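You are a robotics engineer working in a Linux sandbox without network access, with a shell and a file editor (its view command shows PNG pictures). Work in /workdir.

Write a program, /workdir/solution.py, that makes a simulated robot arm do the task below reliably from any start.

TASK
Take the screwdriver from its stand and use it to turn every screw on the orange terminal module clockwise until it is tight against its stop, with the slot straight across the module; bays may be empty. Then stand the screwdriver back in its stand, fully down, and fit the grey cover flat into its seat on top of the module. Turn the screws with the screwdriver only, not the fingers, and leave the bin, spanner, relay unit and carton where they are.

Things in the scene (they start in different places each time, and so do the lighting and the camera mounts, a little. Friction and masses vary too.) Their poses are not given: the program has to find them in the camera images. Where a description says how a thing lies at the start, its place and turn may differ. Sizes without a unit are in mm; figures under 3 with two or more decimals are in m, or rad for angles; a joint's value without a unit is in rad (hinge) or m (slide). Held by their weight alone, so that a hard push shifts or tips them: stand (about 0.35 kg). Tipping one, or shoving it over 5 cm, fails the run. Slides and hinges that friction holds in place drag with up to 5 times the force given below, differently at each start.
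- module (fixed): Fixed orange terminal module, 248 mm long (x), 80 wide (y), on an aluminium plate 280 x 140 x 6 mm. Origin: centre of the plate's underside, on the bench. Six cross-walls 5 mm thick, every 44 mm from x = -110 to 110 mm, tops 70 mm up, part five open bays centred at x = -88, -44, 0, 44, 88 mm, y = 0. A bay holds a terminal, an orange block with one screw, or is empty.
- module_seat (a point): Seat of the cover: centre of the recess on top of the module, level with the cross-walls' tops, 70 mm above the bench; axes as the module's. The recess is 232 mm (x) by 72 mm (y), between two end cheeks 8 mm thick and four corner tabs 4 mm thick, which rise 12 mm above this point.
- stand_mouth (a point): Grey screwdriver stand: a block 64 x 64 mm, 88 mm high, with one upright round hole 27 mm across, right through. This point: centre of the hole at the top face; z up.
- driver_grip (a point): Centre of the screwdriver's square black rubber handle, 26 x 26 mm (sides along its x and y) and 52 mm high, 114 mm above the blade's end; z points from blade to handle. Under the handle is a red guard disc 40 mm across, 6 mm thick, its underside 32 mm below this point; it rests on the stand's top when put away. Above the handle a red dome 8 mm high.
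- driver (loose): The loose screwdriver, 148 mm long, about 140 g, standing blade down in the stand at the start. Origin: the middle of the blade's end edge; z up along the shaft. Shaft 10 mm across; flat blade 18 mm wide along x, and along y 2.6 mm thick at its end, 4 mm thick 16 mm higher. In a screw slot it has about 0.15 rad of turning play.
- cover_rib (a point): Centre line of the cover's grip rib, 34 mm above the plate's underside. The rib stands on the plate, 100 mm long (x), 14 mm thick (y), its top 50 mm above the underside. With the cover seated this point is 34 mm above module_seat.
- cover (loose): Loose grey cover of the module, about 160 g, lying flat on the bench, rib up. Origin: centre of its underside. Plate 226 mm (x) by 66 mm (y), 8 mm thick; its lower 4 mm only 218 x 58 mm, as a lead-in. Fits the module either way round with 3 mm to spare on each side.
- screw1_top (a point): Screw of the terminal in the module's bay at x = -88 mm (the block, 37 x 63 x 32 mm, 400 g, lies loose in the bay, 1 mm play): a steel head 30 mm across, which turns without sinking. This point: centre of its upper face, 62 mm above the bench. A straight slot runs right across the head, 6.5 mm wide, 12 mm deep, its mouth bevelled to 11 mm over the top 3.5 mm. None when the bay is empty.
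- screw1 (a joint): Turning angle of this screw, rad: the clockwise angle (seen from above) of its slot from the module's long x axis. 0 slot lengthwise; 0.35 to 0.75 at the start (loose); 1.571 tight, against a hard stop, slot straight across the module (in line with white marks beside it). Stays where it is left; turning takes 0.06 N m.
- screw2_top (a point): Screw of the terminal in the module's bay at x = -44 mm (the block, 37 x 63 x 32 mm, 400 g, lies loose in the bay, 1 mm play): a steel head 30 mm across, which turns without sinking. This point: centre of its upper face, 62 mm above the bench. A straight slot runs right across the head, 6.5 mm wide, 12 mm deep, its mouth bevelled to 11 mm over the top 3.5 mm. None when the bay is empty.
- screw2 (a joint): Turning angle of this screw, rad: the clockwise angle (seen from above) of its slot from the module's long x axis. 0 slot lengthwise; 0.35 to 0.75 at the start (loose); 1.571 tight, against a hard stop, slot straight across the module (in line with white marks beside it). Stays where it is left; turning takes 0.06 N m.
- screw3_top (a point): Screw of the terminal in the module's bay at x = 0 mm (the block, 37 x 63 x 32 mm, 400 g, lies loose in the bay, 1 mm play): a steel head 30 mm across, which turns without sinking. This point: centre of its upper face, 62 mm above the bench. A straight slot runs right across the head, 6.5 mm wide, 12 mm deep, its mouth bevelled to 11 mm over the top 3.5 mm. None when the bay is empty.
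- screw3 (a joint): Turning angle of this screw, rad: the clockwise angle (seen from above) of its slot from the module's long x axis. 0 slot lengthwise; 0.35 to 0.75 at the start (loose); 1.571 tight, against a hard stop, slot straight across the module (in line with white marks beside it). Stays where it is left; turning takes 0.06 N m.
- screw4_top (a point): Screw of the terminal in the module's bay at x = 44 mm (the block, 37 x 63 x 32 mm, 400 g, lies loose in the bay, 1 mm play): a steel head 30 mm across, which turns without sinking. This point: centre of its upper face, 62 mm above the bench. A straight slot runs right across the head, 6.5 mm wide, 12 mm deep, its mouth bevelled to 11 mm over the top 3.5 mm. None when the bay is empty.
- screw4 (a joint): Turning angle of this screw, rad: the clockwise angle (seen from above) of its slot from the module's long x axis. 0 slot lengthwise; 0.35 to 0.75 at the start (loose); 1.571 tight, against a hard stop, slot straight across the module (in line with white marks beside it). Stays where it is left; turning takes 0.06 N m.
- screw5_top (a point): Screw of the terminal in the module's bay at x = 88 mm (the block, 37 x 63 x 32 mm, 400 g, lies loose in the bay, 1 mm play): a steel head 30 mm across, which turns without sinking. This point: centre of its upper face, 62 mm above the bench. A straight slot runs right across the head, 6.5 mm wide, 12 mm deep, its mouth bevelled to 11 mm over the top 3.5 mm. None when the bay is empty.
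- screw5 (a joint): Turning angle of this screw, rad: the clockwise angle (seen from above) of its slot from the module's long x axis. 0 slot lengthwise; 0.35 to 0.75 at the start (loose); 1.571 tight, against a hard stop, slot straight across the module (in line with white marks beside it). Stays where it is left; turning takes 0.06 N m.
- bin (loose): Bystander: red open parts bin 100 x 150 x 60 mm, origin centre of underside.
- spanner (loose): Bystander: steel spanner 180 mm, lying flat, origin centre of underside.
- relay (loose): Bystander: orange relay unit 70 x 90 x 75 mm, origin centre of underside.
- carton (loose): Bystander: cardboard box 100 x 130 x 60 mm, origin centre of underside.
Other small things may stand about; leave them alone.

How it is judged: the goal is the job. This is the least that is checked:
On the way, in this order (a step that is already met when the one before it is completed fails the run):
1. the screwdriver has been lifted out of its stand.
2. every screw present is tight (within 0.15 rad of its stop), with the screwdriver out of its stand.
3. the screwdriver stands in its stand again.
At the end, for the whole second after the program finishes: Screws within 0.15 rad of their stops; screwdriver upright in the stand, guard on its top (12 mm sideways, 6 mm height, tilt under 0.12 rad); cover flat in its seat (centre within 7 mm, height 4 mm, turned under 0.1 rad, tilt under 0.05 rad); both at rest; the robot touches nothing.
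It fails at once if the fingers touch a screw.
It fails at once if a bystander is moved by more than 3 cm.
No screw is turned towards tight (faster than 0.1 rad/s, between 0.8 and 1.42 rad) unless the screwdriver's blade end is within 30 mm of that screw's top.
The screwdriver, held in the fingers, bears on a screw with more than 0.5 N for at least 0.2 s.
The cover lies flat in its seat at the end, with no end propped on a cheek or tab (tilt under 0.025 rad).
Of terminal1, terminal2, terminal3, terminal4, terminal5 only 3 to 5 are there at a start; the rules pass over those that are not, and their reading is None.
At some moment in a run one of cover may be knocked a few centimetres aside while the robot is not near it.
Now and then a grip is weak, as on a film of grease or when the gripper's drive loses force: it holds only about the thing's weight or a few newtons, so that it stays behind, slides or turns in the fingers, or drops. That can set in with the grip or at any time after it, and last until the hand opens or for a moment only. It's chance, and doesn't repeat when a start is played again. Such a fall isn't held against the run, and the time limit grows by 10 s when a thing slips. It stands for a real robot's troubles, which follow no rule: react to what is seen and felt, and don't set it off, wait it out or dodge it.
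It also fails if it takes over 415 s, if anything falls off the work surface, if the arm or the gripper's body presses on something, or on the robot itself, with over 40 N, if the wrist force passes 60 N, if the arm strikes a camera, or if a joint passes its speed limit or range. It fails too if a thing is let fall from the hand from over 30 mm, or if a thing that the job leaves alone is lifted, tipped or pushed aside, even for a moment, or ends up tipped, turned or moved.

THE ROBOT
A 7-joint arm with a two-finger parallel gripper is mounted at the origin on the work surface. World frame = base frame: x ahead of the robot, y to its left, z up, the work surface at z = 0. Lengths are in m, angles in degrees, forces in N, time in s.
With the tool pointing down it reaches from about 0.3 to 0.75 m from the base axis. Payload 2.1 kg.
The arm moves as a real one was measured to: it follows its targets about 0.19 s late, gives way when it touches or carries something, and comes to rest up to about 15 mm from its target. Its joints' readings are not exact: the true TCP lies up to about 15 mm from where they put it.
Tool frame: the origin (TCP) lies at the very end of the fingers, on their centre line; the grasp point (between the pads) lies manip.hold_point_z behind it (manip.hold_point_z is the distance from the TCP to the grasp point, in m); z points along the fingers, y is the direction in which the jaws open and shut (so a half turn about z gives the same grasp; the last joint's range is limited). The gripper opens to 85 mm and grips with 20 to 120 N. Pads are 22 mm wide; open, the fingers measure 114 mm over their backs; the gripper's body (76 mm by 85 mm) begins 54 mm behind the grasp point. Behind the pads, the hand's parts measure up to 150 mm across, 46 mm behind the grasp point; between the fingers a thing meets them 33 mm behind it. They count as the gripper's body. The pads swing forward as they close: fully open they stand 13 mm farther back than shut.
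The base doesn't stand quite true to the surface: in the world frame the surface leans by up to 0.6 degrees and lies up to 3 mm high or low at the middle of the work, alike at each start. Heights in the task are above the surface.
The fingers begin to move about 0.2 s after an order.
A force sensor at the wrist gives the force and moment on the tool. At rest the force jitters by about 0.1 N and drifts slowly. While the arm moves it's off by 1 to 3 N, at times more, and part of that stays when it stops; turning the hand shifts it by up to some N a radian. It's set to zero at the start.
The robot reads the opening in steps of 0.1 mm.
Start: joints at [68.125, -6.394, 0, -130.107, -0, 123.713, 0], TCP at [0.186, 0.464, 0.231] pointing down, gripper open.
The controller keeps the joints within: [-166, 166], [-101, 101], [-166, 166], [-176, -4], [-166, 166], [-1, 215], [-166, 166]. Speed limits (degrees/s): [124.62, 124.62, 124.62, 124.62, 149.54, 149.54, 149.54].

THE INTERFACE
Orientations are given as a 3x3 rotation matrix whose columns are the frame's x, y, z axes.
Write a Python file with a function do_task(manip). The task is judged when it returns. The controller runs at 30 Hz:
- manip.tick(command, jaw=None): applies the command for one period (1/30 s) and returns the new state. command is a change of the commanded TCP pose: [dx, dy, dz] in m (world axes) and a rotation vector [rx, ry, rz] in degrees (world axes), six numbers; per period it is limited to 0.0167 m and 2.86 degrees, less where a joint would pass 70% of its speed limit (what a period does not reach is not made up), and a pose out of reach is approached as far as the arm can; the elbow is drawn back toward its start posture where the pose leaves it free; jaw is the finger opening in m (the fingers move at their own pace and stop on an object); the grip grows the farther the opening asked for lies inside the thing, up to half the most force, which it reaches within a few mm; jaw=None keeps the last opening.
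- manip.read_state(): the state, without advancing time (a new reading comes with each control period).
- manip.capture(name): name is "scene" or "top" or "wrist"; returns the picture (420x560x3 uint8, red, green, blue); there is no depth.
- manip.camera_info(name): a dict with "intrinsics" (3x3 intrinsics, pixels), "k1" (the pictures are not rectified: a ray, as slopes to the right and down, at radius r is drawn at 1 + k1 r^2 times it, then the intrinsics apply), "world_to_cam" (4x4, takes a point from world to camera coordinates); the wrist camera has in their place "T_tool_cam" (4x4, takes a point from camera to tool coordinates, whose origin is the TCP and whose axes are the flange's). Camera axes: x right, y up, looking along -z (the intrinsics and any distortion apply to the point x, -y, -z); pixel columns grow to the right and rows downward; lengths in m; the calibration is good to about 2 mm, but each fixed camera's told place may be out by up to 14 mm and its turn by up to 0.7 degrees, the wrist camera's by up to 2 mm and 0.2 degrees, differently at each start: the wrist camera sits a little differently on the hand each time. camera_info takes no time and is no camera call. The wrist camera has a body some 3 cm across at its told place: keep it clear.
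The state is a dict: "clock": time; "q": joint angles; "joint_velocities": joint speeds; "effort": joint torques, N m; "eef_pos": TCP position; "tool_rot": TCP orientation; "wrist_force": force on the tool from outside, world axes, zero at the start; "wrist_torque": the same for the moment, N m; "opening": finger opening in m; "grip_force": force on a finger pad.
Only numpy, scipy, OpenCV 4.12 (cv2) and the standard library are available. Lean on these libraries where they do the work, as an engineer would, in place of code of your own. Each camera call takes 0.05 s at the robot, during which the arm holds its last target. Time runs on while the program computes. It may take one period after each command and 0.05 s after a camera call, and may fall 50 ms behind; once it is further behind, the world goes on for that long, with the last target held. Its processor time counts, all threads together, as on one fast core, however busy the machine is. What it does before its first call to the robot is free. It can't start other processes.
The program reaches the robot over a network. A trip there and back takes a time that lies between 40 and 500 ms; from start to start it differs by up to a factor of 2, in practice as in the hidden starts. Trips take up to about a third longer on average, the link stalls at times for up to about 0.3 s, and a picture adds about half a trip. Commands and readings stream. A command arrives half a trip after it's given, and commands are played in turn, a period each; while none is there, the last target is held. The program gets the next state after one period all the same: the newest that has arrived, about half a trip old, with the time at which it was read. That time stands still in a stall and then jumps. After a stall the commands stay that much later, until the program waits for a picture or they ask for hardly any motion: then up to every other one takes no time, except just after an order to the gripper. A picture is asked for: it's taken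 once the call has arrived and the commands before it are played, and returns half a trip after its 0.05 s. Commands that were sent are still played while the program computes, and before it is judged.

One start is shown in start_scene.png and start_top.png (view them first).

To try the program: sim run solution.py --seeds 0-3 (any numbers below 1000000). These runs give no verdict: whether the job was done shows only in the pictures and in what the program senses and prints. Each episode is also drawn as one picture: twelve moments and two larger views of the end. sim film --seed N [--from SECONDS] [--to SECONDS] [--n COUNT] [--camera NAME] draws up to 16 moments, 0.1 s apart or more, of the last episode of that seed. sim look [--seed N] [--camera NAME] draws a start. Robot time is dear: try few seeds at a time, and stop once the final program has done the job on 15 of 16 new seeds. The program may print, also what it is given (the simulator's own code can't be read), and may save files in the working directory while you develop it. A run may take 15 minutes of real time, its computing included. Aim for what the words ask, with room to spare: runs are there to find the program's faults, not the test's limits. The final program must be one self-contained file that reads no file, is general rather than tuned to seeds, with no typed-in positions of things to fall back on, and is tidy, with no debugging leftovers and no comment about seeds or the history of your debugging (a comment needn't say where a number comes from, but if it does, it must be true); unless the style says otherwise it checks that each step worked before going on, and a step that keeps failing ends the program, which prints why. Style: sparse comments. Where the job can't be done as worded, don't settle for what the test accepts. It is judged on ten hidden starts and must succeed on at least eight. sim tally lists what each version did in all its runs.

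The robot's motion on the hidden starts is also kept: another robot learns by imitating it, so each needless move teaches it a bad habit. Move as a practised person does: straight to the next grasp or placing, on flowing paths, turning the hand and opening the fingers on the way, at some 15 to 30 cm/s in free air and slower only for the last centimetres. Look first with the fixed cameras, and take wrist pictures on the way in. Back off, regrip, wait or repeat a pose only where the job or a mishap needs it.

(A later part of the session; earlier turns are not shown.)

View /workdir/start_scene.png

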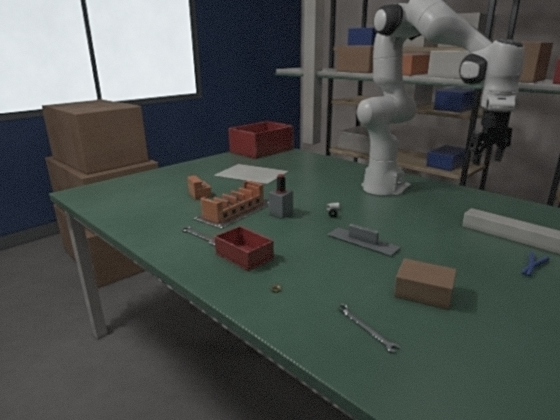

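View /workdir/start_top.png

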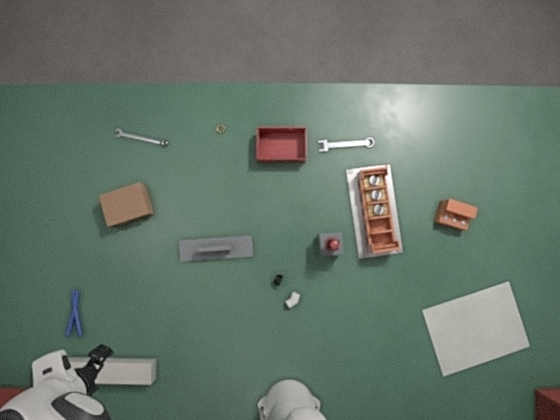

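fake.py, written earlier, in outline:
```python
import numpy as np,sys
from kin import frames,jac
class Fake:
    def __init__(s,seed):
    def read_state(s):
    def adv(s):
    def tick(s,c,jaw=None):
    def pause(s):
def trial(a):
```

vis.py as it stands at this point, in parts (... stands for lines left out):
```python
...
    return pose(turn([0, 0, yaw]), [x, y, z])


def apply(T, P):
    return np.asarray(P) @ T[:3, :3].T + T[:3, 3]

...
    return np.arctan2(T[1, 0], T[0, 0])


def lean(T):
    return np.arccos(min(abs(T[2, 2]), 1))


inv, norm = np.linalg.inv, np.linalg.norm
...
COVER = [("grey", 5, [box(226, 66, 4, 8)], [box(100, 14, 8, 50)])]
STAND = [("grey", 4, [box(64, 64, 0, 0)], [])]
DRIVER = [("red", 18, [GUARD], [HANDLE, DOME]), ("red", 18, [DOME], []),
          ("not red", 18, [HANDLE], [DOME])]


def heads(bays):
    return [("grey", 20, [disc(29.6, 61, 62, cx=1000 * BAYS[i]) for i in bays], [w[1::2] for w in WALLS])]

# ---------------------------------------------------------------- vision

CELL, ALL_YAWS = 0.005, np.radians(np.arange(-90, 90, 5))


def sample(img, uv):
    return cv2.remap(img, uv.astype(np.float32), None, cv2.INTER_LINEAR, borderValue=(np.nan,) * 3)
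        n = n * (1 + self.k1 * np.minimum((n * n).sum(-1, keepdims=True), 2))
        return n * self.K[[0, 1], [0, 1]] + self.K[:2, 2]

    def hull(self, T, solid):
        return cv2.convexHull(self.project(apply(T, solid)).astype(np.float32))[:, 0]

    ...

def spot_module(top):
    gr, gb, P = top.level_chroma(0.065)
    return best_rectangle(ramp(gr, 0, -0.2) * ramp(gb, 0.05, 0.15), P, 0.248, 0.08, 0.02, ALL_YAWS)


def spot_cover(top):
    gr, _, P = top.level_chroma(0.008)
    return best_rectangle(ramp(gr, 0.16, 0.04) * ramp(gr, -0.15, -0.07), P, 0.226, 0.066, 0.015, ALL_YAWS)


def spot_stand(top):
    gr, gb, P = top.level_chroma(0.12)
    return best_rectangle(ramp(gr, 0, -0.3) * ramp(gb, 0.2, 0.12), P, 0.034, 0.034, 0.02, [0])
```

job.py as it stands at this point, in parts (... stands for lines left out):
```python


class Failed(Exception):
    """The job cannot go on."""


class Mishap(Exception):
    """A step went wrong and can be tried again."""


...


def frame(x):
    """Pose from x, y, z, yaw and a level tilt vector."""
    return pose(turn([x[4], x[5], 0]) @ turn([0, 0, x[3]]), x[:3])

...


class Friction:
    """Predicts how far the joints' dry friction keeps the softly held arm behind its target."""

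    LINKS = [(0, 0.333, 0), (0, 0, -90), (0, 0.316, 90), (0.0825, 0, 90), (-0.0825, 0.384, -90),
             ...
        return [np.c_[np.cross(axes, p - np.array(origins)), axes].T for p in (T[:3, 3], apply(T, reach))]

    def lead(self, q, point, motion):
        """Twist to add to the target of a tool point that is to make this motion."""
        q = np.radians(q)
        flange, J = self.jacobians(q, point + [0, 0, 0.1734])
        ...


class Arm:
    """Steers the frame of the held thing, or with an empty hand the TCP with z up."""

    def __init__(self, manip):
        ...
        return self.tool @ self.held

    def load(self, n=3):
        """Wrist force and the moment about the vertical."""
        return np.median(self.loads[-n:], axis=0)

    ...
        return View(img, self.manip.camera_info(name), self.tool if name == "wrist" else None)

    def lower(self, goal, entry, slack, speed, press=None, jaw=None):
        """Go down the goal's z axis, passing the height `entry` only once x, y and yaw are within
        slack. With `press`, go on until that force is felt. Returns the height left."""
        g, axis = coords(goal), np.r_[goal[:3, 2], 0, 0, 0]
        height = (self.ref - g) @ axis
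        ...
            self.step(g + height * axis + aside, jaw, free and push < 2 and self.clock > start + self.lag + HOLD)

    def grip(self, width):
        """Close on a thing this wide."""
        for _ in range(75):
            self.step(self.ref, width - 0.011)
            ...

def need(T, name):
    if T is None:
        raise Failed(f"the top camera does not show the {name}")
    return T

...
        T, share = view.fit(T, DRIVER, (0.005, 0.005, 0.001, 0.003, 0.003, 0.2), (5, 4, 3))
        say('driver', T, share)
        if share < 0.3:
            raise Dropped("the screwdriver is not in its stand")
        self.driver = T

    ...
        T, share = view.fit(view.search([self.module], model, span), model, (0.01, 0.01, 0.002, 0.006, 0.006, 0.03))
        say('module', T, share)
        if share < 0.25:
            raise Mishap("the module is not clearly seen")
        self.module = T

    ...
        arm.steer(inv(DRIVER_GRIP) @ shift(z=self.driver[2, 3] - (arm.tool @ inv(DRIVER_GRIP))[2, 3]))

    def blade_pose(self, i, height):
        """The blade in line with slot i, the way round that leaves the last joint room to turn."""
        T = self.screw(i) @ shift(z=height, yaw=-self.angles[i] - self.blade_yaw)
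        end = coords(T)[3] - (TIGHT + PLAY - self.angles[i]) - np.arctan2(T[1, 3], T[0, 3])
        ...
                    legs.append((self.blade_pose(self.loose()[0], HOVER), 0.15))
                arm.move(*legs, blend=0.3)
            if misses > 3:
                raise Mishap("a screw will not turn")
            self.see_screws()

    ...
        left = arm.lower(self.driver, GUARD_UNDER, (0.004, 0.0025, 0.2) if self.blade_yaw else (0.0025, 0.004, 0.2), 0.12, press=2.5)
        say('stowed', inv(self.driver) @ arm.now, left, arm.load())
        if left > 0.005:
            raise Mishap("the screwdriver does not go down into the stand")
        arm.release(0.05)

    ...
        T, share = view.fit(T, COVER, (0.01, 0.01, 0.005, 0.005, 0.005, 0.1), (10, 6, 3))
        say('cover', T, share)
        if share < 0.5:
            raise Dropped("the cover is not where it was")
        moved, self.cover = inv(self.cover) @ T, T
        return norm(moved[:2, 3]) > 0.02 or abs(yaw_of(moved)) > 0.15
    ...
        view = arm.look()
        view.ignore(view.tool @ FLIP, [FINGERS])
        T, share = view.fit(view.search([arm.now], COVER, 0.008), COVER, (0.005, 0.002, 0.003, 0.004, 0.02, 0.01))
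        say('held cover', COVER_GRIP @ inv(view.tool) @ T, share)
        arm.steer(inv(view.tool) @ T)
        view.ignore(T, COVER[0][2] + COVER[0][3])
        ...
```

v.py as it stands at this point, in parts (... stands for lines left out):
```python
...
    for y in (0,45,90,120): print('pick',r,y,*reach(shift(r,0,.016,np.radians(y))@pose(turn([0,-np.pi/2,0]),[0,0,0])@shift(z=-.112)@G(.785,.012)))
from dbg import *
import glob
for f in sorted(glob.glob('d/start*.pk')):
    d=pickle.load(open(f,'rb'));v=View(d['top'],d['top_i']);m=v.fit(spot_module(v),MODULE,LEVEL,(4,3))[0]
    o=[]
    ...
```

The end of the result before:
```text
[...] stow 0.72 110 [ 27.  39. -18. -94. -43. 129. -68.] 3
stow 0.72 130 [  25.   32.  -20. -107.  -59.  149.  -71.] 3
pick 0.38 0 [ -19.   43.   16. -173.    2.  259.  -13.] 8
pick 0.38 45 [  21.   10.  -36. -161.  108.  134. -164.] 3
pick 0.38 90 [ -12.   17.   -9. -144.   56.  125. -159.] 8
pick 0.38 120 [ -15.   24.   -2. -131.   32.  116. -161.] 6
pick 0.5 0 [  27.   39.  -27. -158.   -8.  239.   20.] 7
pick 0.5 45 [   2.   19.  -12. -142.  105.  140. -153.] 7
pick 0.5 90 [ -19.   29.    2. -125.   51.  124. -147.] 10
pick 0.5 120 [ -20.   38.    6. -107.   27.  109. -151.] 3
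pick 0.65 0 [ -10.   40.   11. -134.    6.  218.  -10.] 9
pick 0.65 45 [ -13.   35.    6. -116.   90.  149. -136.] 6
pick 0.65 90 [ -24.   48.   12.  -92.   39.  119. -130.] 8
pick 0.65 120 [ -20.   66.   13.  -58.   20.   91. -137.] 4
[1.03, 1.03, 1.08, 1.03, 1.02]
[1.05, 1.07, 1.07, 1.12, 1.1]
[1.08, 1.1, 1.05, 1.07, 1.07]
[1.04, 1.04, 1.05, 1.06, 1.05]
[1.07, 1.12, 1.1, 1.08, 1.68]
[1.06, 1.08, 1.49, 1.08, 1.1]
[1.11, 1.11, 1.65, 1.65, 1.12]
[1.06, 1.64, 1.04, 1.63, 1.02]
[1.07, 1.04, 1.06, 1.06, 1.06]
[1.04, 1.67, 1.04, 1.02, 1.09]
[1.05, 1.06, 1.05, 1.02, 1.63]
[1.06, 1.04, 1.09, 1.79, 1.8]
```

```bash
cd /workdir; python3 - <<'E'
s=open('vis.py').read()
s=s.replace('''def apply(T, P):''','''def pitch(angle, z=0.0):
    """A turn about the y axis, through the point at height z."""
    return pose(turn([0, angle, 0]), [0, 0, z]) @ shift(z=-z)


def at_height(T, z):
    return shift(z=z - T[2, 3]) @ T


def apply(T, P):''')
s=s.replace('''def lean(T):
    return np.arccos(min(abs(T[2, 2]), 1))
''','''def bearing(T):
    return np.arctan2(T[1, 3], T[0, 3])


def lean(T):
    return np.arccos(np.clip(T[2, 2], -1, 1))


def apart(A, B):
    return norm((A - B)[:2, 3])
''')
s=s.replace('''          ("not red", 18, [HANDLE], [DOME])]
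''','''          ("not red", 18, [HANDLE], [DOME])]
FALLEN_DRIVER = [DRIVER[0], ("red", 18, [DOME], []), ("grey", 5, [HANDLE], [GUARD, DOME])]
''')
s=s.replace('''    def hull(self, T, solid):''','''    def point_at(self, uv, z):
        n = (np.asarray(uv) - self.K[:2, 2]) / self.K[[0, 1], [0, 1]]
        ray = self.R @ np.r_[n / (1 + self.k1 * n @ n), 1]
        return self.eye + ray * (z - self.eye[2]) / ray[2]

    def hull(self, T, solid):''')
a=s.index("def spot_cover");b=s.index("def spot_stand")
s=s[:a]+'''def spot_cover(top, near=None):
    gr, _, P = top.level_chroma(0.008)
    grey = ramp(gr, 0.16, 0.04) * ramp(gr, -0.15, -0.07)
    found = best_rectangle(grey, P, 0.226, 0.066, 0.015, ALL_YAWS)
    if found is not None:
        found, share = top.fit(found, COVER, LEVEL, (4, 3))
        return found if share > 0.6 else None


'''.replace(", near=None","")+s[b:]
s=s.replace("CELL, ALL_YAWS = 0.005, np.radians(np.arange(-90, 90, 5))\n","CELL, ALL_YAWS = 0.005, np.radians(np.arange(-90, 90, 5))\nLEVEL = (0.02, 0.02, 0.001, 1e-4, 1e-4, 0.1)\n")
s=s.replace('''    return best_rectangle(ramp(gr, 0, -0.2) * ramp(gb, 0.05, 0.15), P, 0.248, 0.08, 0.02, ALL_YAWS)''','''    found = best_rectangle(ramp(gr, 0, -0.2) * ramp(gb, 0.05, 0.15), P, 0.248, 0.08, 0.02, ALL_YAWS)
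    return None if found is None else top.fit(found, MODULE, LEVEL, (4, 3))[0]''')
s+='''

def clutter(top, T):
    """Share of the patch that a lying screwdriver and a tilted hand need, that is not bare bench."""
    x, y = np.meshgrid(np.arange(-0.15, 0.13, 0.004), np.arange(-0.052, 0.053, 0.004))
    f = np.log(sample(top.img, top.project(apply(T, np.dstack([x, y, 0 * x])))) + 8)
    f = cv2.blur(f, (3, 3))
    return 1 - np.mean((f[..., 1] - f[..., 0] > 0.09) & (f[..., 1] - f[..., 2] > 0.06))


def red_spots(view):
    """The picture's red mask, and centres and areas of its spots too small to be the bin."""
    r, g, b = cv2.split(cv2.GaussianBlur(view.img, (0, 0), 0.8))
    red = ((r - g > 12 + 0.2 * g) & (g - b < 0.16 * (r - g))).astype(np.uint8)
    _, labels, stats, centres = cv2.connectedComponentsWithStats(red)
    small = np.zeros(len(stats), bool)
    for i in range(1, len(stats)):
        scale = view.K[0, 0] / max(norm(view.point_at(centres[i], 0.05) - view.eye), 0.15)
        small[i] = 4e-5 < stats[i, cv2.CC_STAT_AREA] / scale ** 2 < 4e-3
    return small[labels].astype(np.float32), centres[small]


def levelled(T):
    """The same shaft, with y level and x upward."""
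    z = T[:3, 2]
    y = np.cross(z, [1e-6, 0, 1])
    y /= norm(y)
    return pose(np.c_[np.cross(y, z), y, z], T[:3, 3])


def spot_fallen_driver(view):
    """Try each red spot as the dome, at every height and in every direction."""
    red, spots = red_spots(view)
    dark = ramp(view.img.max(2), 125, 85) * (1 - red)
    turns = np.array([(shift(yaw=a) @ pitch(-b))[:3, :3]
                      for a, b in product(np.arange(0, 6.28, 0.13), np.arange(0.05, 2.0, 0.17))])
    dome = [0, 0, 0.141]
    probes = [(red, disc(35, 85)[::2]), (red, disc(16, 141)[::4]), (dark, disc(14, 104, 116, 128)[::4]),
              (1 - red, disc(32, 136)[::3])]
    tries = []
    for spot, z in product(spots, np.arange(0.015, 0.2, 0.012)):
        p = view.point_at(spot, z)
        score = sum(np.nan_to_num(sample(mask, view.project((P - dome) @ turns.transpose(0, 2, 1) + p))).mean(1)
                    for mask, P in probes)
        score -= p[2] - (turns @ dome)[:, 2] < -0.01
        tries += [(score[k], pose(turns[k], p - turns[k] @ dome)) for k in np.argsort(-score)[:2]]

    def likeness(T):
        drawn = np.zeros(red.shape, np.uint8)
        parts = [(GUARD, 1), (HANDLE, 2), (DOME, 1)]
        for solid, label in parts if apply(inv(T), view.eye)[2] > 0.085 else [parts[1], parts[0], parts[2]]:
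            cv2.fillConvexPoly(drawn, (view.hull(T, solid) * 4).astype(np.int32), label, shift=2)
        both = red[drawn == 1].sum()
        return both / ((drawn == 1).sum() + red.sum() - both + 1) + 0.3 * dark[drawn == 2].sum() / ((drawn == 2).sum() + 1)

    tries = [T for _, T in sorted(tries, key=lambda t: -t[0])[:30]]
    fits = [view.fit(T, FALLEN_DRIVER, (0.01, 0.01, 0.01, 0.1, 0.1, 0.2), (8, 5, 3))[0]
            for T in sorted(tries, key=likeness)[-5:]]
    best = max(fits, key=likeness, default=None)
    say('fallen', best, best is not None and likeness(best))
    return best if best is not None and likeness(best) > 0.6 else None
'''
open('vis.py','w').write(s)
E
cat > job.py <<'E'


# ---------------------------------------------------------------- motion

DT, FAST, TURN_RATE = 1 / 30, 0.25, 1.2


class Failed(Exception):
    """The job cannot go on."""


class Mishap(Exception):
    """A step went wrong and can be tried again."""


class Lost(Mishap):
    """The thing has to be looked for."""


def frame(x):
    """Pose from x, y, z, yaw and a level tilt vector."""
    return pose(turn([x[4], x[5], 0]) @ turn([0, 0, x[3]]), x[:3])


def coords(T):
    axis = np.cross([0, 0, 1], T[:3, 2])
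    tilt = axis / max(norm(axis), 1e-9) * lean(T)
    return np.r_[T[:3, 3], bearing(T) + wrap(yaw_of(turn(-tilt) @ T[:3, :3]) - bearing(T)), tilt[:2]]


def wrist_turn(T):
    return coords(T)[3] - bearing(T)


class Friction:
    """Predicts how far the joints' dry friction keeps the softly held arm behind its target."""

    LINKS = [(0, 0.333, 0), (0, 0, -90), (0, 0.316, 90), (0.0825, 0, 90), (-0.0825, 0.384, -90),
             (0, 0, 90), (0.088, 0.107, 90)]
    FLANGE_TO_TCP = np.array([0, 0, 0.1734])
    # Rounded from fits to logged motion.
    JOINT_K, FLANGE_K = np.diag([8.0, 19, 29, 13, 34, 22, 7]), np.diag([320.0] * 3 + [10.0] * 3)
    TORQUE = 0.95 * np.array([0.18, 0.6, 0.09, 0.59, 1.05, 0.5, 0.24])
    ELBOW_PULL = 0.018 * np.array([0, 1, 1, 1, 1, 1, 0])

    def __init__(self, q):
        self.home, self.side = np.radians(q), np.zeros(7)

    def jacobians(self, q, point):
        """At the flange, and at a point of the tool."""
        T, axes, origins = np.eye(4), [], []
        for (a, d, twist), angle in zip(self.LINKS, q):
            T = T @ pose(turn([np.radians(twist), 0, 0]), [a, 0, 0]) @ shift(z=d, yaw=angle)
            axes.append(T[:3, 2])
            origins.append(T[:3, 3])
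        return [np.c_[np.cross(axes, p - np.array(origins)), axes].T
                for p in (T[:3, 3], apply(T, point + self.FLANGE_TO_TCP))]

    def lead(self, q, point, motion):
        """Twist to add to the target of a tool point that is to make this motion."""
        q = np.radians(q)
        flange, J = self.jacobians(q, point)
        drift = self.ELBOW_PULL * (self.home - q)
        dq = drift + np.linalg.pinv(J) @ (motion - J @ drift)
        self.side = np.clip(self.side + np.clip(dq / 0.001, -0.3, 0.3), -1, 1)
        return J @ np.linalg.solve(self.JOINT_K + flange.T @ self.FLANGE_K @ flange, self.TORQUE * self.side)


class Arm:
    """Steers the frame of the held thing, or with an empty hand the TCP with z up."""

    def __init__(self, manip):
        self.manip, self.state = manip, manip.read_state()
        self.friction = Friction(self.state["q"])
        self.held, self.width = FLIP, None
        self.trips, self.lag = [], 0.6
        self.sent = self.aim = self.tool
        self.ref, self.offset = coords(self.now), np.zeros(6)
        self.history = [np.r_[self.clock, self.ref]]
        self.senses = [np.zeros(5)]

    @property
    def clock(self):
        return self.state["clock"]

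    @property
    def tool(self):
        return pose(self.state["tool_rot"], self.state["eef_pos"])

    @property
    def now(self):
        return self.tool @ self.held

    @property
    def target(self):
        return frame(self.ref)

    @property
    def weak(self):
        return self.width is not None and max(s[4] for s in self.senses[-2:]) < 40

    def load(self, n=3):
        """Wrist force and the moment about the vertical."""
        return np.median(self.senses[-n:], axis=0)[:4]

    def steer(self, held):
        self.ref = coords(self.target @ inv(self.held) @ held)
        aim = coords(self.aim @ held)
        self.held, self.offset = held, self.ref - aim
        self.offset[3] = wrap(self.offset[3])
        self.history = [np.r_[self.clock, aim]]

    def step(self, ref, jaw=None):
        self.ref = np.array(ref, float)
        was, T = self.aim @ self.held, frame(self.ref - self.offset)
        motion = np.r_[(T - was)[:3, 3], rotvec(T[:3, :3] @ was[:3, :3].T)]
        lead = self.friction.lead(self.state["q"], self.held[:3, 3], motion)
        self.aim = T @ inv(self.held)
        T = pose(turn(lead[3:]) @ T[:3, :3], T[:3, 3] + lead[:3]) @ inv(self.held)
        change = np.r_[(T - self.sent)[:3, 3], np.degrees(rotvec(T[:3, :3] @ self.sent[:3, :3].T))]
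        change /= max(1, norm(change[:3]) / 0.016, norm(change[3:]) / 2.8)
        self.sent = pose(turn(np.radians(change[3:])) @ self.sent[:3, :3], self.sent[:3, 3] + change[:3])
        s = self.state = self.manip.tick(change.tolist(), jaw)
        stamp = max(self.clock - DT, self.history[-1][0] + 1e-4)
        self.history = self.history[-40:] + [np.r_[stamp, self.ref - self.offset]]
        self.senses = self.senses[-9:] + [np.r_[s["wrist_force"], s["wrist_torque"][2], s["grip_force"]]]
        if self.width and s["opening"] < self.width - 0.006:
            self.width = None
            raise Lost("it slipped out of the fingers")

    def trim(self):
        """Learn what still keeps the arm from its target."""
        log = np.array(self.history).T
        then, before = (np.array([np.interp(self.clock - self.lag - age, log[0], c) for c in log[1:]])
                        for age in (0, 0.3))
        miss = coords(self.now) - then - self.offset
        miss[3] = wrap(miss[3])
        pace = (then - before) / 0.3 / np.repeat([0.008, 0.05], 3)
        limit = np.repeat([0.015, 0.05], 3)
        self.offset = np.clip(self.offset + 0.08 * miss / (1 + pace ** 2), -limit, limit)

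    def move(self, *legs, jaw=None, blend=0.45, unless=None):
        """Follow (pose, speed) legs as one path with rounded corners. False if cut short."""
        points, times = [self.ref], [0]
        for goal, speed in legs:
            points.append(coords(goal))
            d = points[-1] - points[-2]
            times.append(times[-1] + max(norm(d[:3]) / speed, norm(d[3:]) / TURN_RATE, DT))
        t = np.arange(-blend / 2, times[-1] + blend / 2 + DT, DT)
        path = np.array([np.interp(t, times, c) for c in np.transpose(points)]).T
        for _ in range(2):
            path = uniform_filter1d(path, int(blend / 2 / DT) | 1, axis=0, mode="nearest")
        limit = max(20, norm(self.load()[:3]) + 12)
        for x in path:
            self.step(x, jaw)
            if unless and unless():
                return False
            if norm(self.load()[:3]) > limit:
                for back in np.linspace(self.ref, coords(self.now), 8):
                    self.step(back)
                self.wait(self.lag)
                raise Mishap("the hand ran into something")
        return True

    def lift(self, *legs):
        """Carry off what was just gripped, or put it back if the grip gives way on the way up."""
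        start = self.target
        if not self.move(*legs, unless=lambda: self.weak and apart(self.target, start) < 0.004):
            self.wait(self.lag)
            self.lower(start, 0, 1, 0.1, press=1.5)
            self.release(self.width + 0.024)
            raise Mishap("the grip is weak")

    def wait(self, seconds, jaw=None):
        for _ in range(round(seconds / DT)):
            self.step(self.ref, jaw)

    def look(self, name="wrist"):
        if name == "wrist":
            self.wait(0.2)
        self.state = self.manip.read_state()
        asked = self.clock
        img = self.manip.capture(name)
        self.state = self.manip.read_state()
        self.trips.append((self.clock - asked - 0.05) / (1.5 if self.trips else 1))
        self.lag = 0.27 + np.median(self.trips)
        return View(img, self.manip.camera_info(name), self.tool if name == "wrist" else None)

    def lower(self, goal, entry, slack, speed, press=None, jaw=None):
        """Go down the goal's z axis, passing the height `entry` only once x, y and yaw are within
        slack. With `press`, go on until that force is felt. Returns the height left."""
        g, axis = coords(goal), np.r_[goal[:3, 2], 0, 0, 0]
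        height = (self.ref - g) @ axis
        aside, glide = self.ref - g - height * axis, np.zeros(6)
        end = -0.012 if press else 0
        rest, v, cleared, errors = self.load(8), 0, False, []
        arrived = settled = self.clock + self.lag + 0.35
        while True:
            off = inv(goal) @ self.now
            left, push = off[2, 3], (self.load() - rest)[:3] @ axis[:3]
            if push > 9 or (press and push > press and left < 0.004):
                return left
            if height <= end and (self.clock > arrived or (not press and left < 0.003)):
                return left
            errors = errors[-5:] + [np.r_[off[:2, 3], yaw_of(off)]]
            coming = errors[-1] + 1.2 * (errors[-1] - errors[0])
            aligned = np.all(np.abs([errors[-1], coming]) < slack) and self.clock > settled
            cleared |= height < entry + 0.015 and (aligned or self.clock > settled + 4)
            want = min(speed, 0.012 + 3 * max(height, 0))
            if not cleared:
                want = min(want, 3 * max(height - entry - 0.003, 0))
            elif press and left > entry - 0.003:
                want = min(want, 0.022)
            v = min(want, v + 0.4 * DT)
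            if height > end:
                height, arrived = max(height - v * DT, end), self.clock + self.lag + 0.2
            glide += DT * (-49 * aside - 14 * glide)
            aside += DT * glide
            self.step(g + height * axis + aside, jaw)
            if self.clock > settled and push < 2 and (not press or left > min(entry, 0.02)):
                self.trim()

    def grip(self, width):
        """Close on a thing this wide."""
        for _ in range(60):
            self.step(self.ref, width - 0.011)
            if self.state["grip_force"] > 45 or self.state["opening"] < width - 0.008:
                break
        firm = self.state["grip_force"] > 45 and abs(self.state["opening"] - width) < 0.004
        if not firm:
            self.release(width + 0.024)
            raise Mishap("the fingers got no firm grip")
        self.width = width

    def ease(self, jaw=None, untwist=0.0):
        """Take the load off what the hand presses on."""
        eased = self.ref + [0, 0, np.clip(self.now[2, 3] - self.ref[2], 0, 0.015), untwist, 0, 0]
        for x in np.linspace(self.ref, eased, 14):
            self.step(x, jaw)

    def release(self, jaw):
        self.width = None
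        self.steer(FLIP)
        self.ease(jaw)

    def regrip(self):
        """Open a little and close again on a thing that stands by itself."""
        width, held = self.width, self.held
        self.release(width + 0.01)
        self.wait(self.lag, width - 0.011)
        self.grip(width)
        self.steer(held)


# ---------------------------------------------------------------- the job

TIGHT = np.pi / 2
PLAY = 0.35  # blade in the slot plus handle in the pads
HOVER, CARRY, OVER_DRIVER = 0.028, 0.125, 0.185
DRIVER_GRIP = shift(z=0.100)
# Off centre, so that the wrist camera sees the cover's near end.
COVER_GRIP = shift(-0.016, 0, 0.021)
FINGERS = box(50, 150, 0, 70)
QUARTER = np.arange(-0.8, 0.8, 0.1)
SLANT = 0.8


def need(T, name):
    if T is None:
        raise Failed(f"the top camera does not show the {name}")
    return T


def slanted_grip(angle):
    """Hand on the screwdriver's handle, at this angle to its shaft."""
    return pitch(angle, 0.113) @ shift(z=0.104)


class Job:
    def __init__(self, manip):
        self.arm = arm = Arm(manip)
        self.park = arm.now
        self.top = top = arm.look("top")
        self.module = need(spot_module(top), "module")
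        self.cover = need(spot_cover(top), "cover")
        self.stand = need(spot_stand(top), "screwdriver") @ shift(z=STAND_TOP)
        self.driver = self.stand @ shift(z=-GUARD_UNDER)
        self.bays = [i for i in range(len(BAYS)) if has_screw(top, self.screw(i))]
        self.angles = {i: np.clip(top.slot_angle(self.screw(i)), 0.35, 0.75) for i in self.bays}
        self.top_error = None
        self.blade_yaw, self.blade_proven = 0.0, False
        self.lost_at = None
        say('survey', self.bays, self.angles, arm.lag, self.module[:2, 3] * 1e3, self.stand[:2, 3] * 1e3, self.cover[:2, 3] * 1e3)

    def screw(self, i):
        return self.module @ shift(BAYS[i], 0, SCREW_TOP)

    def loose(self):
        return [i for i in self.bays if self.angles[i] < TIGHT - 0.1]

    def persist(self, attempt, what):
        for n in range(10):
            try:
                return attempt(n)
            except Mishap as why:
                print(f"{self.arm.clock:.0f} s, {what}: {why}")
                if isinstance(why, Lost):
                    self.lost_at = self.arm.now if self.lost_at is None else self.lost_at
                    self.arm.release(0.07)
        raise Failed(f"{what}: too many mishaps")

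    def rise_and_go(self, goal, z, jaw=None):
        arm = self.arm
        z = max(z, arm.ref[2])
        arm.move((at_height(arm.target, z), 0.18), (at_height(goal, max(z, goal[2, 3])), FAST), (goal, 0.18), jaw=jaw)

    def look_around(self, spots):
        """Wrist views over where a thing was lost, then over the spots the top camera suggests."""
        def look_over(x, y):
            self.rise_and_go(shift(x, y, 0.23, np.arctan2(y, x)), 0.23, jaw=0.085)
            return self.arm.look()

        yield look_over(*self.lost_at[:2, 3])
        self.rise_and_go(self.park, 0.23)
        self.arm.wait(0.3)
        places = [apply(self.top_error, p) for p in spots(self.arm.look("top"))]
        for p in sorted(places, key=lambda p: norm(p - self.lost_at[:3, 3]))[:3]:
            if 0.25 < norm(p[:2]) < 0.78:
                yield look_over(*p[:2])

    # -- looking

    def see_stand(self, view, guesses, span):
        T, share = view.fit(view.search(guesses, STAND, span), STAND, (0.01, 0.01, 0.003, 1e-3, 1e-3, 0.2))
        say('stand', T, share)
        if share < 0.3:
            raise Mishap("the stand is not clearly seen")
        self.stand = T

    def see_standing_driver(self, span):
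        view = self.arm.look()
        T = view.search([self.driver], DRIVER[:2], span)
        view.ignore(T, [GUARD, HANDLE, DOME])
        self.see_stand(view, [at_height(T, self.stand[2, 3]) @ shift(yaw=a) for a in QUARTER], 0.008)
        view.covered[:] = 0
        T = at_height(T, self.stand[2, 3] - GUARD_UNDER)
        T = view.search([T @ shift(yaw=a) for a in QUARTER], DRIVER, 0.006)
        T, share = view.fit(T, DRIVER, (0.005, 0.005, 0.001, 0.003, 0.003, 0.2), (5, 4, 3))
        say('driver', T, share)
        if share < 0.3:
            raise Lost("the screwdriver is not in its stand")
        self.driver = T

    def see_held_driver(self):
        arm = self.arm
        view = arm.look()
        sigma, reaches = (0.005, 0.002, 0.005, 0.005, 0.05, 0.01), (12, 6, 3)
        T, share = view.fit(arm.now, DRIVER, sigma, reaches)
        if share < 0.45:
            guesses = [arm.now @ pitch(a, 0.119) @ shift(z=z)
                       for z, a in product(np.arange(-0.028, 0.009, 0.007), np.arange(-0.3, 0.31, 0.1))]
            again = view.fit(view.search(guesses, DRIVER, 0.003, 0.003), DRIVER, sigma, reaches)
            T, share = max((T, share), again, key=lambda found: found[1])
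        say('held', FLIP @ inv(view.tool) @ T, share, arm.state['grip_force'])
        if share < 0.2:
            raise Mishap("the screwdriver is not clearly seen in the fingers")
        arm.steer(inv(view.tool) @ T)
        view.ignore(T @ shift(yaw=self.blade_yaw), [GUARD, HANDLE, DOME, BLADE])
        view.ignore(view.tool @ FLIP, [FINGERS])
        return view

    def see_module(self, view, span, model):
        T, share = view.fit(view.search([self.module], model, span), model, (0.01, 0.01, 0.002, 0.006, 0.006, 0.03))
        say('module', T, share)
        if share < 0.2:
            raise Mishap("the module is not clearly seen")
        self.module = T

    def see_screws(self, span=0.008):
        view = self.see_held_driver()
        self.see_module(view, span, MODULE + heads(self.bays))
        for i in self.bays:
            angle = view.slot_angle(self.screw(i))
            if angle is not None and 0.15 < angle < TIGHT + 0.2:
                self.angles[i] = angle
        say('angles', np.array(list(self.angles.values())) * 100)
        slid = DRIVER_GRIP @ FLIP @ self.arm.held
        if self.loose() and (self.arm.weak or abs(slid[2, 3]) > 0.01 or lean(slid) > 0.12):
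            raise Mishap("the screwdriver is slipping in the fingers")

    # -- screwdriver

    def take_driver(self):
        arm = self.arm
        if self.top_error is None:
            told = self.stand
            arm.move((at_height(self.driver, 0.215), FAST), jaw=0.06)
            self.see_standing_driver(0.055)
            self.top_error = shift(*(self.stand - told)[:3, 3])
            self.module, self.cover = self.top_error @ self.module, self.top_error @ self.cover
            arm.move((self.driver @ shift(z=0.16), 0.15), jaw=0.052)
        elif norm(coords(inv(self.driver @ DRIVER_GRIP) @ arm.target)[[0, 1, 2, 4, 5]] * [1, 1, 1, 0.1, 0.1]) > 0.015:
            self.rise_and_go(self.driver @ shift(z=0.16), OVER_DRIVER, jaw=0.052)
        self.see_standing_driver(0.012)
        self.close_on(self.driver, DRIVER_GRIP, 0.026, (0.003, 0.003, 0.06))

    def close_on(self, thing, grip, width, slack):
        arm = self.arm
        left = arm.lower(thing @ grip, 0.012, slack, 0.14, jaw=width + 0.022)
        say('at grip', inv(thing @ grip) @ arm.now, left)
        if left > 0.008:
            arm.move((thing @ grip @ shift(z=0.06), 0.1))
            raise Mishap("the fingers met something on the way down")
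        arm.grip(width)
        arm.steer(inv(grip @ FLIP))

    def blade_pose(self, i, height):
        """The blade in line with slot i, the way round that leaves the last joint room to turn."""
        T = self.screw(i) @ shift(z=height, yaw=-self.angles[i] - self.blade_yaw)
        return T @ shift(yaw=np.pi) if wrist_turn(T) - (TIGHT + PLAY - self.angles[i]) < -2.65 else T

    def turn_screw(self, i, bottom, rest):
        """Turn until the stop is felt, yielding to side loads and pressing lightly."""
        arm = self.arm
        x, v, turned, drag = arm.ref.copy(), 0, 0, 0
        expected = TIGHT + PLAY - self.angles[i]
        while turned < expected + 0.5 and not arm.weak:
            v = min(v + 3 * DT, 1.1, 0.22 + 4 * max(expected - turned, 0))
            turned += v * DT
            load = arm.load() - rest
            strain = load[:3] - [0, 0, 4]
            x[:3] += 0.001 * DT * (strain - np.clip(strain, -1.5, 1.5))
            arm.step(x - [0, 0, 0, turned, 0, 0])
            to_go = expected + yaw_of(inv(bottom) @ arm.now)
            if load[3] > 0.75 or (to_go < 0.15 and load[3] > drag + 0.12):
                self.angles[i] = TIGHT if to_go < 0.15 else self.angles[i]
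                break
            if to_go > 0.15:
                drag = max(drag, load[3])
        say('turned', inv(bottom) @ arm.now, turned - expected, drag, (arm.load() - rest) * [1, 1, 1, 100])
        return min(turned, PLAY)

    def tighten(self, i):
        """Drive screw i; returns the path leg that backs the blade off the slot's sides."""
        arm = self.arm
        bottom, rest = self.blade_pose(i, -SLOT_DEPTH), arm.load(8)
        slack = (0.0015, 0.003, 0.06) if self.blade_yaw else (0.003, 0.0015, 0.06)
        left = arm.lower(bottom, SLOT_DEPTH, slack, 0.06, press=2.5)
        say('in slot', inv(bottom) @ arm.now, left, arm.load())
        if left > 0.0065:
            if not self.blade_proven:
                self.blade_yaw = -np.pi / 2 - self.blade_yaw
            self.blade_proven = False
            return []
        self.blade_proven = True
        untwist = self.turn_screw(i, bottom, rest)
        if arm.weak:
            print(f"{arm.clock:.0f} s: the grip is weak, gripping afresh in the slot")
            arm.ease(untwist=untwist)
            arm.wait(0.3)
            self.lost_at = arm.now
            arm.regrip()
            self.lost_at, untwist = None, 0
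        return [(at_height(arm.target, arm.now[2, 3]) @ shift(yaw=untwist), 0.05)]

    def tighten_all(self):
        arm = self.arm
        i, misses = self.loose()[0], 0
        arm.lift((at_height(arm.target, CARRY + 0.015), 0.18), (self.blade_pose(i, 0.06), FAST),
                 (self.blade_pose(i, HOVER + 0.012), 0.12))
        self.see_screws(0.024)
        while self.loose():
            i = self.loose()[0]
            if apart(self.screw(i), arm.now) > 0.02 or abs(yaw_of(inv(self.blade_pose(i, 0)) @ arm.now)) > 0.4:
                arm.move((self.blade_pose(i, HOVER), 0.15))
            else:
                legs = self.tighten(i)
                out = legs[0][0] if legs else arm.target
                if self.loose():
                    legs += [(at_height(out, self.screw(i)[2, 3] + HOVER), 0.1),
                             (self.blade_pose(self.loose()[0], HOVER), 0.15)]
                else:
                    legs += [(at_height(out, CARRY), 0.14)]
                arm.move(*legs, blend=0.3)
            self.see_screws()
            misses += i in self.loose()
            if misses > 4:
                raise Mishap("a screw will not turn")
        found = spot_cover(arm.look("top"))
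        say('cover again', found)
        if found is not None and apart(self.top_error @ found, self.cover) < 0.2:
            self.cover = self.top_error @ found

    def stow_driver(self, attempt):
        arm = self.arm
        R, viewpoint = self.driver[:3, :3], shift(z=0.028)
        if lean(FLIP @ arm.held) > 0.5:
            # A slanted hand reaches the stand from the side, and sees it only from farther back.
            R = turn([0, 0, bearing(self.stand) + np.copysign(2.1, wrist_turn(arm.target))])
            viewpoint = shift(0.1, 0, 0.028)
        viewpoint = pose(R, self.stand[:3, 3]) @ viewpoint
        legs = [(at_height(viewpoint, CARRY + 0.005), FAST), (viewpoint, 0.1)]
        if lean(arm.target) > 0.3:
            legs = [(at_height(arm.target, 0.15), 0.15), (at_height(viewpoint, 0.15), 0.15), legs[1]]
        elif arm.ref[2] < CARRY - 0.002:
            legs.insert(0, (at_height(arm.target, CARRY), 0.15))
        arm.move(*legs)
        self.see_stand(self.see_held_driver(), [self.stand], 0.02)
        self.driver = pose(R, self.stand[:3, 3]) @ shift(z=-GUARD_UNDER)
        if apart(arm.target, self.driver) > 0.03:
            arm.move((self.driver @ shift(z=GUARD_UNDER + 0.03), 0.12))
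        slack = (0.004, 0.0025, 0.2) if self.blade_yaw else (0.0025, 0.004, 0.2)
        for nudge in [(0, 0), (0.004, 0), (-0.004, 0), (0, 0.005), (0, -0.005)]:
            left = arm.lower(self.driver @ shift(*nudge), GUARD_UNDER, slack, 0.12, press=2.5)
            say('stowed', inv(self.driver) @ arm.now, left, arm.load())
            if left < 0.005:
                arm.release(0.05)
                self.settle_yaw()
                return
            arm.move((at_height(arm.target, self.stand[2, 3] + 0.018), 0.08))
            arm.wait(arm.lag)
        raise Mishap("the screwdriver does not go down into the stand")

    def settle_yaw(self):
        """Name the handle's faces so that the next grip needs least wrist turn."""
        quarters = round(wrist_turn(self.driver) / (np.pi / 2))
        self.driver = self.driver @ shift(yaw=-quarters * np.pi / 2)
        if quarters % 2:
            self.blade_yaw = -np.pi / 2 - self.blade_yaw

    # -- a screwdriver that has fallen

    def find_driver(self):
        for view in self.look_around(lambda top: [top.point_at(uv, 0.03) for uv in red_spots(top)[1]]):
            T = spot_fallen_driver(view)
            if T is not None:
                return T
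        raise Failed("the screwdriver fell and cannot be found")

    def slant_room(self, T):
        """How badly a screwdriver lying here suits a slanted hand; 0 is good."""
        handle = T @ shift(z=0.113)
        patch = inv(self.top_error) @ shift(*handle[:2, 3], 0, coords(T)[3])
        return (clutter(self.top, patch) + 0.05 * (apart(handle, self.cover) < 0.17)
                + (abs(abs(wrist_turn(handle)) - np.pi / 2) > 0.3) + (abs(norm(handle[:2, 3]) - 0.54) > 0.125))

    def pick_up_driver(self):
        """Grip the screwdriver wherever it is. False if it lies so that it must first be moved."""
        arm = self.arm
        T = self.find_driver()
        self.lost_at = T @ shift(z=0.113)
        self.blade_proven = False
        if lean(T) < 0.45:
            T = T @ shift(yaw=-np.pi / 2 * round(wrist_turn(T) / (np.pi / 2)))
            if apart(T, self.stand) < 0.02 and T[2, 3] < 0.03:
                self.driver, self.lost_at = pose(self.driver[:3, :3], T[:3, 3]), None
                return self.take_driver()
        else:
            T = levelled(T)
        angle = 0 if lean(T) < 0.45 else SLANT
        awkward = lean(T) > 1.15 and (self.slant_room(T) > 0.01 or self.lost_at[2, 3] > 0.04)
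        if awkward:
            angle = lean(T)
            if abs(wrist_turn(T)) > np.pi / 2:
                T, angle = T @ shift(yaw=np.pi), -angle
        grip = slanted_grip(angle) if angle else DRIVER_GRIP
        self.rise_and_go(T @ grip @ shift(z=0.075), 0.2, jaw=0.07)
        view = arm.look()
        T, share = view.fit(view.search([T], FALLEN_DRIVER, 0.016), FALLEN_DRIVER,
                            (0.005, 0.005, 0.005, 0.05, 0.05, 0.01 if angle else 0.2))
        say('fallen again', T, share, angle)
        if share < 0.2:
            raise Lost("the screwdriver is not clearly seen")
        T = levelled(T) @ shift(yaw=np.pi * (angle < 0)) if angle else T
        self.close_on(T, grip, 0.026, (0.003, 0.003, 0.06))
        self.lost_at = None
        if awkward:
            self.lay_driver_down(angle)

    def lay_driver_down(self, angle):
        arm = self.arm
        lying = pitch(-np.pi / 2) @ shift(z=-0.113)
        z = self.module[2, 3] + 0.02
        places = [shift(yaw=b) @ shift(r, 0, z, side * np.pi / 2) @ lying
                  for r, b, side in product(np.arange(0.43, 0.66, 0.02), np.arange(-1.2, 1.21, 0.06), (-1, 1))]
        place = min(places, key=lambda T: self.slant_room(T) + 0.005 * apart(T, arm.now))
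        say('lay', place, self.slant_room(place))
        hand = place @ shift(yaw=np.pi * (angle < 0)) @ inv(arm.held) @ FLIP
        arm.steer(FLIP)
        self.rise_and_go(hand @ shift(z=0.04), 0.19)
        arm.lower(hand, 0.01, 1, 0.06, press=1.5)
        arm.release(0.06)
        self.lost_at = place @ shift(z=0.113)

    def do_screws(self, attempt):
        arm = self.arm
        if arm.width is None:
            if self.lost_at is None:
                self.take_driver()
            for _ in range(3):
                if self.lost_at is not None:
                    self.pick_up_driver()
            if arm.width is None:
                raise Lost("the screwdriver cannot be brought to lie well")
            if self.loose() and lean(FLIP @ arm.held) < 0.1 and lean(arm.now) < 0.1:
                self.tighten_all()
        self.stow_driver(attempt)
        if self.loose():
            raise Mishap("gripping the screwdriver afresh")

    # -- cover

    def see_cover(self, view, span, yaws):
        T = view.search([self.cover @ shift(yaw=a) for a in yaws], COVER, span, 0.004)
        T, share = view.fit(T, COVER, (0.01, 0.01, 0.005, 0.005, 0.005, 0.1), (10, 6, 3))
        say('cover', T, share)
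        if share < 0.5:
            self.lost_at = self.cover
            raise Lost("the cover is not where it was")
        moved, self.cover = inv(self.cover) @ T, T
        return norm(moved[:2, 3]) > 0.025 or abs(yaw_of(moved)) > 0.2

    def find_cover(self):
        def spots(top):
            T = spot_cover(top)
            return [] if T is None else [T[:3, 3]]

        for view in self.look_around(spots):
            below = shift(*view.tool[:2, 3], self.module[2, 3])
            found = [view.fit(view.search([below @ shift(z=z, yaw=a) for a in ALL_YAWS], COVER, 0.1, 0.005),
                              COVER, (0.01, 0.01, 0.02, 0.2, 0.2, 0.1), (16, 10, 6, 3)) for z in (0, 0.04, 0.078)]
            T, share = max(found, key=lambda f: f[1])
            say('found cover', T, share)
            if share > 0.55 and lean(T) < 0.7:
                self.cover, self.lost_at = T, None
                return
        raise Failed("the cover fell and is not seen lying rib up")

    def take_cover(self):
        arm = self.arm
        if abs(wrap(yaw_of(self.cover) - yaw_of(self.module))) > np.pi / 2:
            self.cover = self.cover @ shift(yaw=np.pi)
        above = self.cover @ COVER_GRIP @ shift(z=0.11)
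        z = max(arm.ref[2], OVER_DRIVER, above[2, 3])
        across = frame(coords(at_height(arm.target, z)) / 3 + coords(at_height(above, z)) * 2 / 3)
        arm.move((at_height(arm.target, z), 0.18), (across, FAST), (above, FAST), jaw=0.05)
        if self.see_cover(arm.look(), 0.09, np.arange(-0.6, 0.61, 0.08)):
            arm.move((self.cover @ COVER_GRIP @ shift(z=0.07), 0.15))
            self.see_cover(arm.look(), 0.012, [0])
        self.close_on(self.cover, COVER_GRIP, 0.014, (0.003, 0.003, 0.04))

    def cover_path(self, goal):
        """Up, across and down, high enough to pass the screwdriver if it stands in the way."""
        way = np.linspace(self.arm.ref, coords(goal), 30)
        gap = min(norm(np.maximum(abs((inv(frame(x)) @ self.stand)[:2, 3]) - [0.113, 0.033], 0)) for x in way)
        z = OVER_DRIVER if gap < 0.05 else CARRY
        return (at_height(self.arm.target, z), 0.2), (at_height(goal, z), FAST), (goal, 0.16)

    def seat_cover(self, attempt):
        arm = self.arm
        side = np.copysign(0.032, (inv(self.module) @ arm.target)[1, 3])
        arm.lift(*self.cover_path(self.module @ shift(-0.02, side, SEAT + 0.042)))
        view = arm.look()
        view.ignore(view.tool @ FLIP, [FINGERS])
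        sigma = (0.005, 0.002, 0.004, 0.004, 0.04, 0.01)
        T, share = view.fit(view.search([arm.now @ pitch(a, 0.04) for a in (0, -0.1, 0.1)], COVER, 0.008), COVER, sigma)
        slid = COVER_GRIP @ FLIP @ inv(view.tool) @ T
        say('held cover', slid, share, arm.state['grip_force'])
        if share < 0.5 or lean(slid) > 0.08:
            self.put_cover_down()
            raise Mishap("the cover has turned in the fingers")
        arm.steer(inv(view.tool) @ T)
        view.ignore(T, COVER[0][2] + COVER[0][3])
        self.see_module(view, 0.012, MODULE + heads(self.bays))
        seat = self.module @ shift(z=SEAT)
        for nudge in [(0, 0), (-0.002, 0), (0.002, 0), (0, 0.002), (0, -0.002)]:
            left = arm.lower(seat @ shift(*nudge), 0.013, (0.0012, 0.0012, 0.007), 0.06, press=2.5)
            say('seated', inv(seat) @ arm.now, left, arm.load())
            if left < 0.005:
                self.cover = seat
                return arm.release(0.04)
            arm.move((at_height(arm.target, seat[2, 3] + 0.025), 0.08))
            arm.wait(arm.lag)
        raise Mishap("the cover does not go into its seat")

    def put_cover_down(self):
        arm = self.arm
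        arm.move(*self.cover_path(self.cover @ shift(z=0.06)))
        arm.wait(arm.lag)
        arm.lower(self.cover, 0.05, 1, 0.04, press=2.5)
        arm.release(0.04)

    def cover_is_seated(self):
        arm = self.arm
        seat = self.module @ shift(z=SEAT)
        arm.move((seat @ shift(-0.005, 0, 0.14), 0.18), jaw=0.06)
        view = arm.look()
        view.ignore(seat, COVER[0][2] + COVER[0][3])
        self.see_module(view, 0.008, MODULE)
        view.covered[:] = 0
        seat = self.module @ shift(z=SEAT)
        T, share = view.fit(seat, COVER, (0.005, 0.005, 1e-4, 1e-4, 1e-4, 0.02))
        off = inv(seat) @ T
        say('final', off, share)
        return share > 0.4 and max(abs(off[:2, 3])) < 0.0048 and abs(yaw_of(off)) < 0.035

    def do_cover(self, attempt):
        if self.lost_at is not None:
            self.find_cover()
            if apart(self.cover, self.module) < 0.008 and self.cover_is_seated():
                return
        if self.arm.width is None:
            self.take_cover()
        self.seat_cover(attempt)
        if not self.cover_is_seated():
            self.lost_at = self.cover
            raise Mishap("the cover is not flat in its seat")


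def do_task(manip):
    try:
        job = Job(manip)
        job.persist(job.do_screws, "screws")
        job.persist(job.do_cover, "cover")
        print("Done: screws tight, screwdriver in its stand, cover seated.")
    except Failed as why:
        print("Stopped:", why)
E
cat > v.py <<'E'
from fake import *
import pickle,glob,time
say=print
for f in sorted(glob.glob('d/start*.pk')):
    d=pickle.load(open(f,'rb'));j=Job.__new__(Job);j.top=View(d['top'],d['top_i']);j.cover=spot_cover(j.top);j.top_error=np.eye(4);t=time.time()
    lying = pitch(-np.pi / 2) @ shift(z=-0.113)
    P=[(j.slant_room(shift(yaw=b) @ shift(r, 0, .02, side * np.pi / 2) @ lying),r,b,side) for r, b, side in product(np.arange(0.43, 0.66, 0.02), np.arange(-1.2, 1.21, 0.06), (-1, 1))]
    print(sum(p[0]<.002 for p in P),np.round(sorted(P)[:3],3).tolist(),time.time()-t,len(red_spots(j.top)[1]))
E
python3 v.py
```

```text
64 [[0.0, 0.43, 0.0, -1.0], [0.0, 0.43, 0.06, -1.0], [0.0, 0.43, 0.06, 1.0]] 0.7475631237030029 4
170 [[0.0, 0.43, -0.72, -1.0], [0.0, 0.43, -0.66, -1.0], [0.0, 0.43, -0.66, 1.0]] 0.7256138324737549 2
151 [[0.0, 0.43, -1.2, -1.0], [0.0, 0.43, -1.2, 1.0], [0.0, 0.43, 0.0, -1.0]] 0.7125082015991211 1
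64 [[0.0, 0.43, -0.66, -1.0], [0.0, 0.43, -0.66, 1.0], [0.0, 0.43, -0.6, -1.0]] 0.6246793270111084 1
78 [[0.0, 0.43, -0.66, -1.0], [0.0, 0.43, -0.66, 1.0], [0.0, 0.43, -0.6, 1.0]] 0.6886093616485596 3
198 [[0.0, 0.43, -0.72, -1.0], [0.0, 0.43, -0.66, -1.0], [0.0, 0.43, -0.66, 1.0]] 0.7221519947052002 1
90 [[0.0, 0.43, 0.06, -1.0], [0.0, 0.43, 0.12, -1.0], [0.0, 0.43, 0.12, 1.0]] 0.8059163093566895 2
247 [[0.0, 0.43, -0.06, -1.0], [0.0, 0.43, 0.0, -1.0], [0.0, 0.43, 0.0, 1.0]] 0.785346269607544 1
66 [[0.0, 0.43, -0.24, -1.0], [0.0, 0.43, -0.18, -1.0], [0.0, 0.43, -0.18, 1.0]] 0.7561376094818115 2
82 [[0.0, 0.43, -0.12, -1.0], [0.0, 0.43, -0.06, -1.0], [0.0, 0.43, -0.06, 1.0]] 0.7652215957641602 3
36 [[0.0, 0.43, -0.18, -1.0], [0.0, 0.43, -0.18, 1.0], [0.0, 0.43, -0.12, -1.0]] 0.7228097915649414 4
128 [[0.0, 0.43, -0.72, -1.0], [0.0, 0.43, -0.66, -1.0], [0.0, 0.43, -0.66, 1.0]] 0.7607488632202148 2
```

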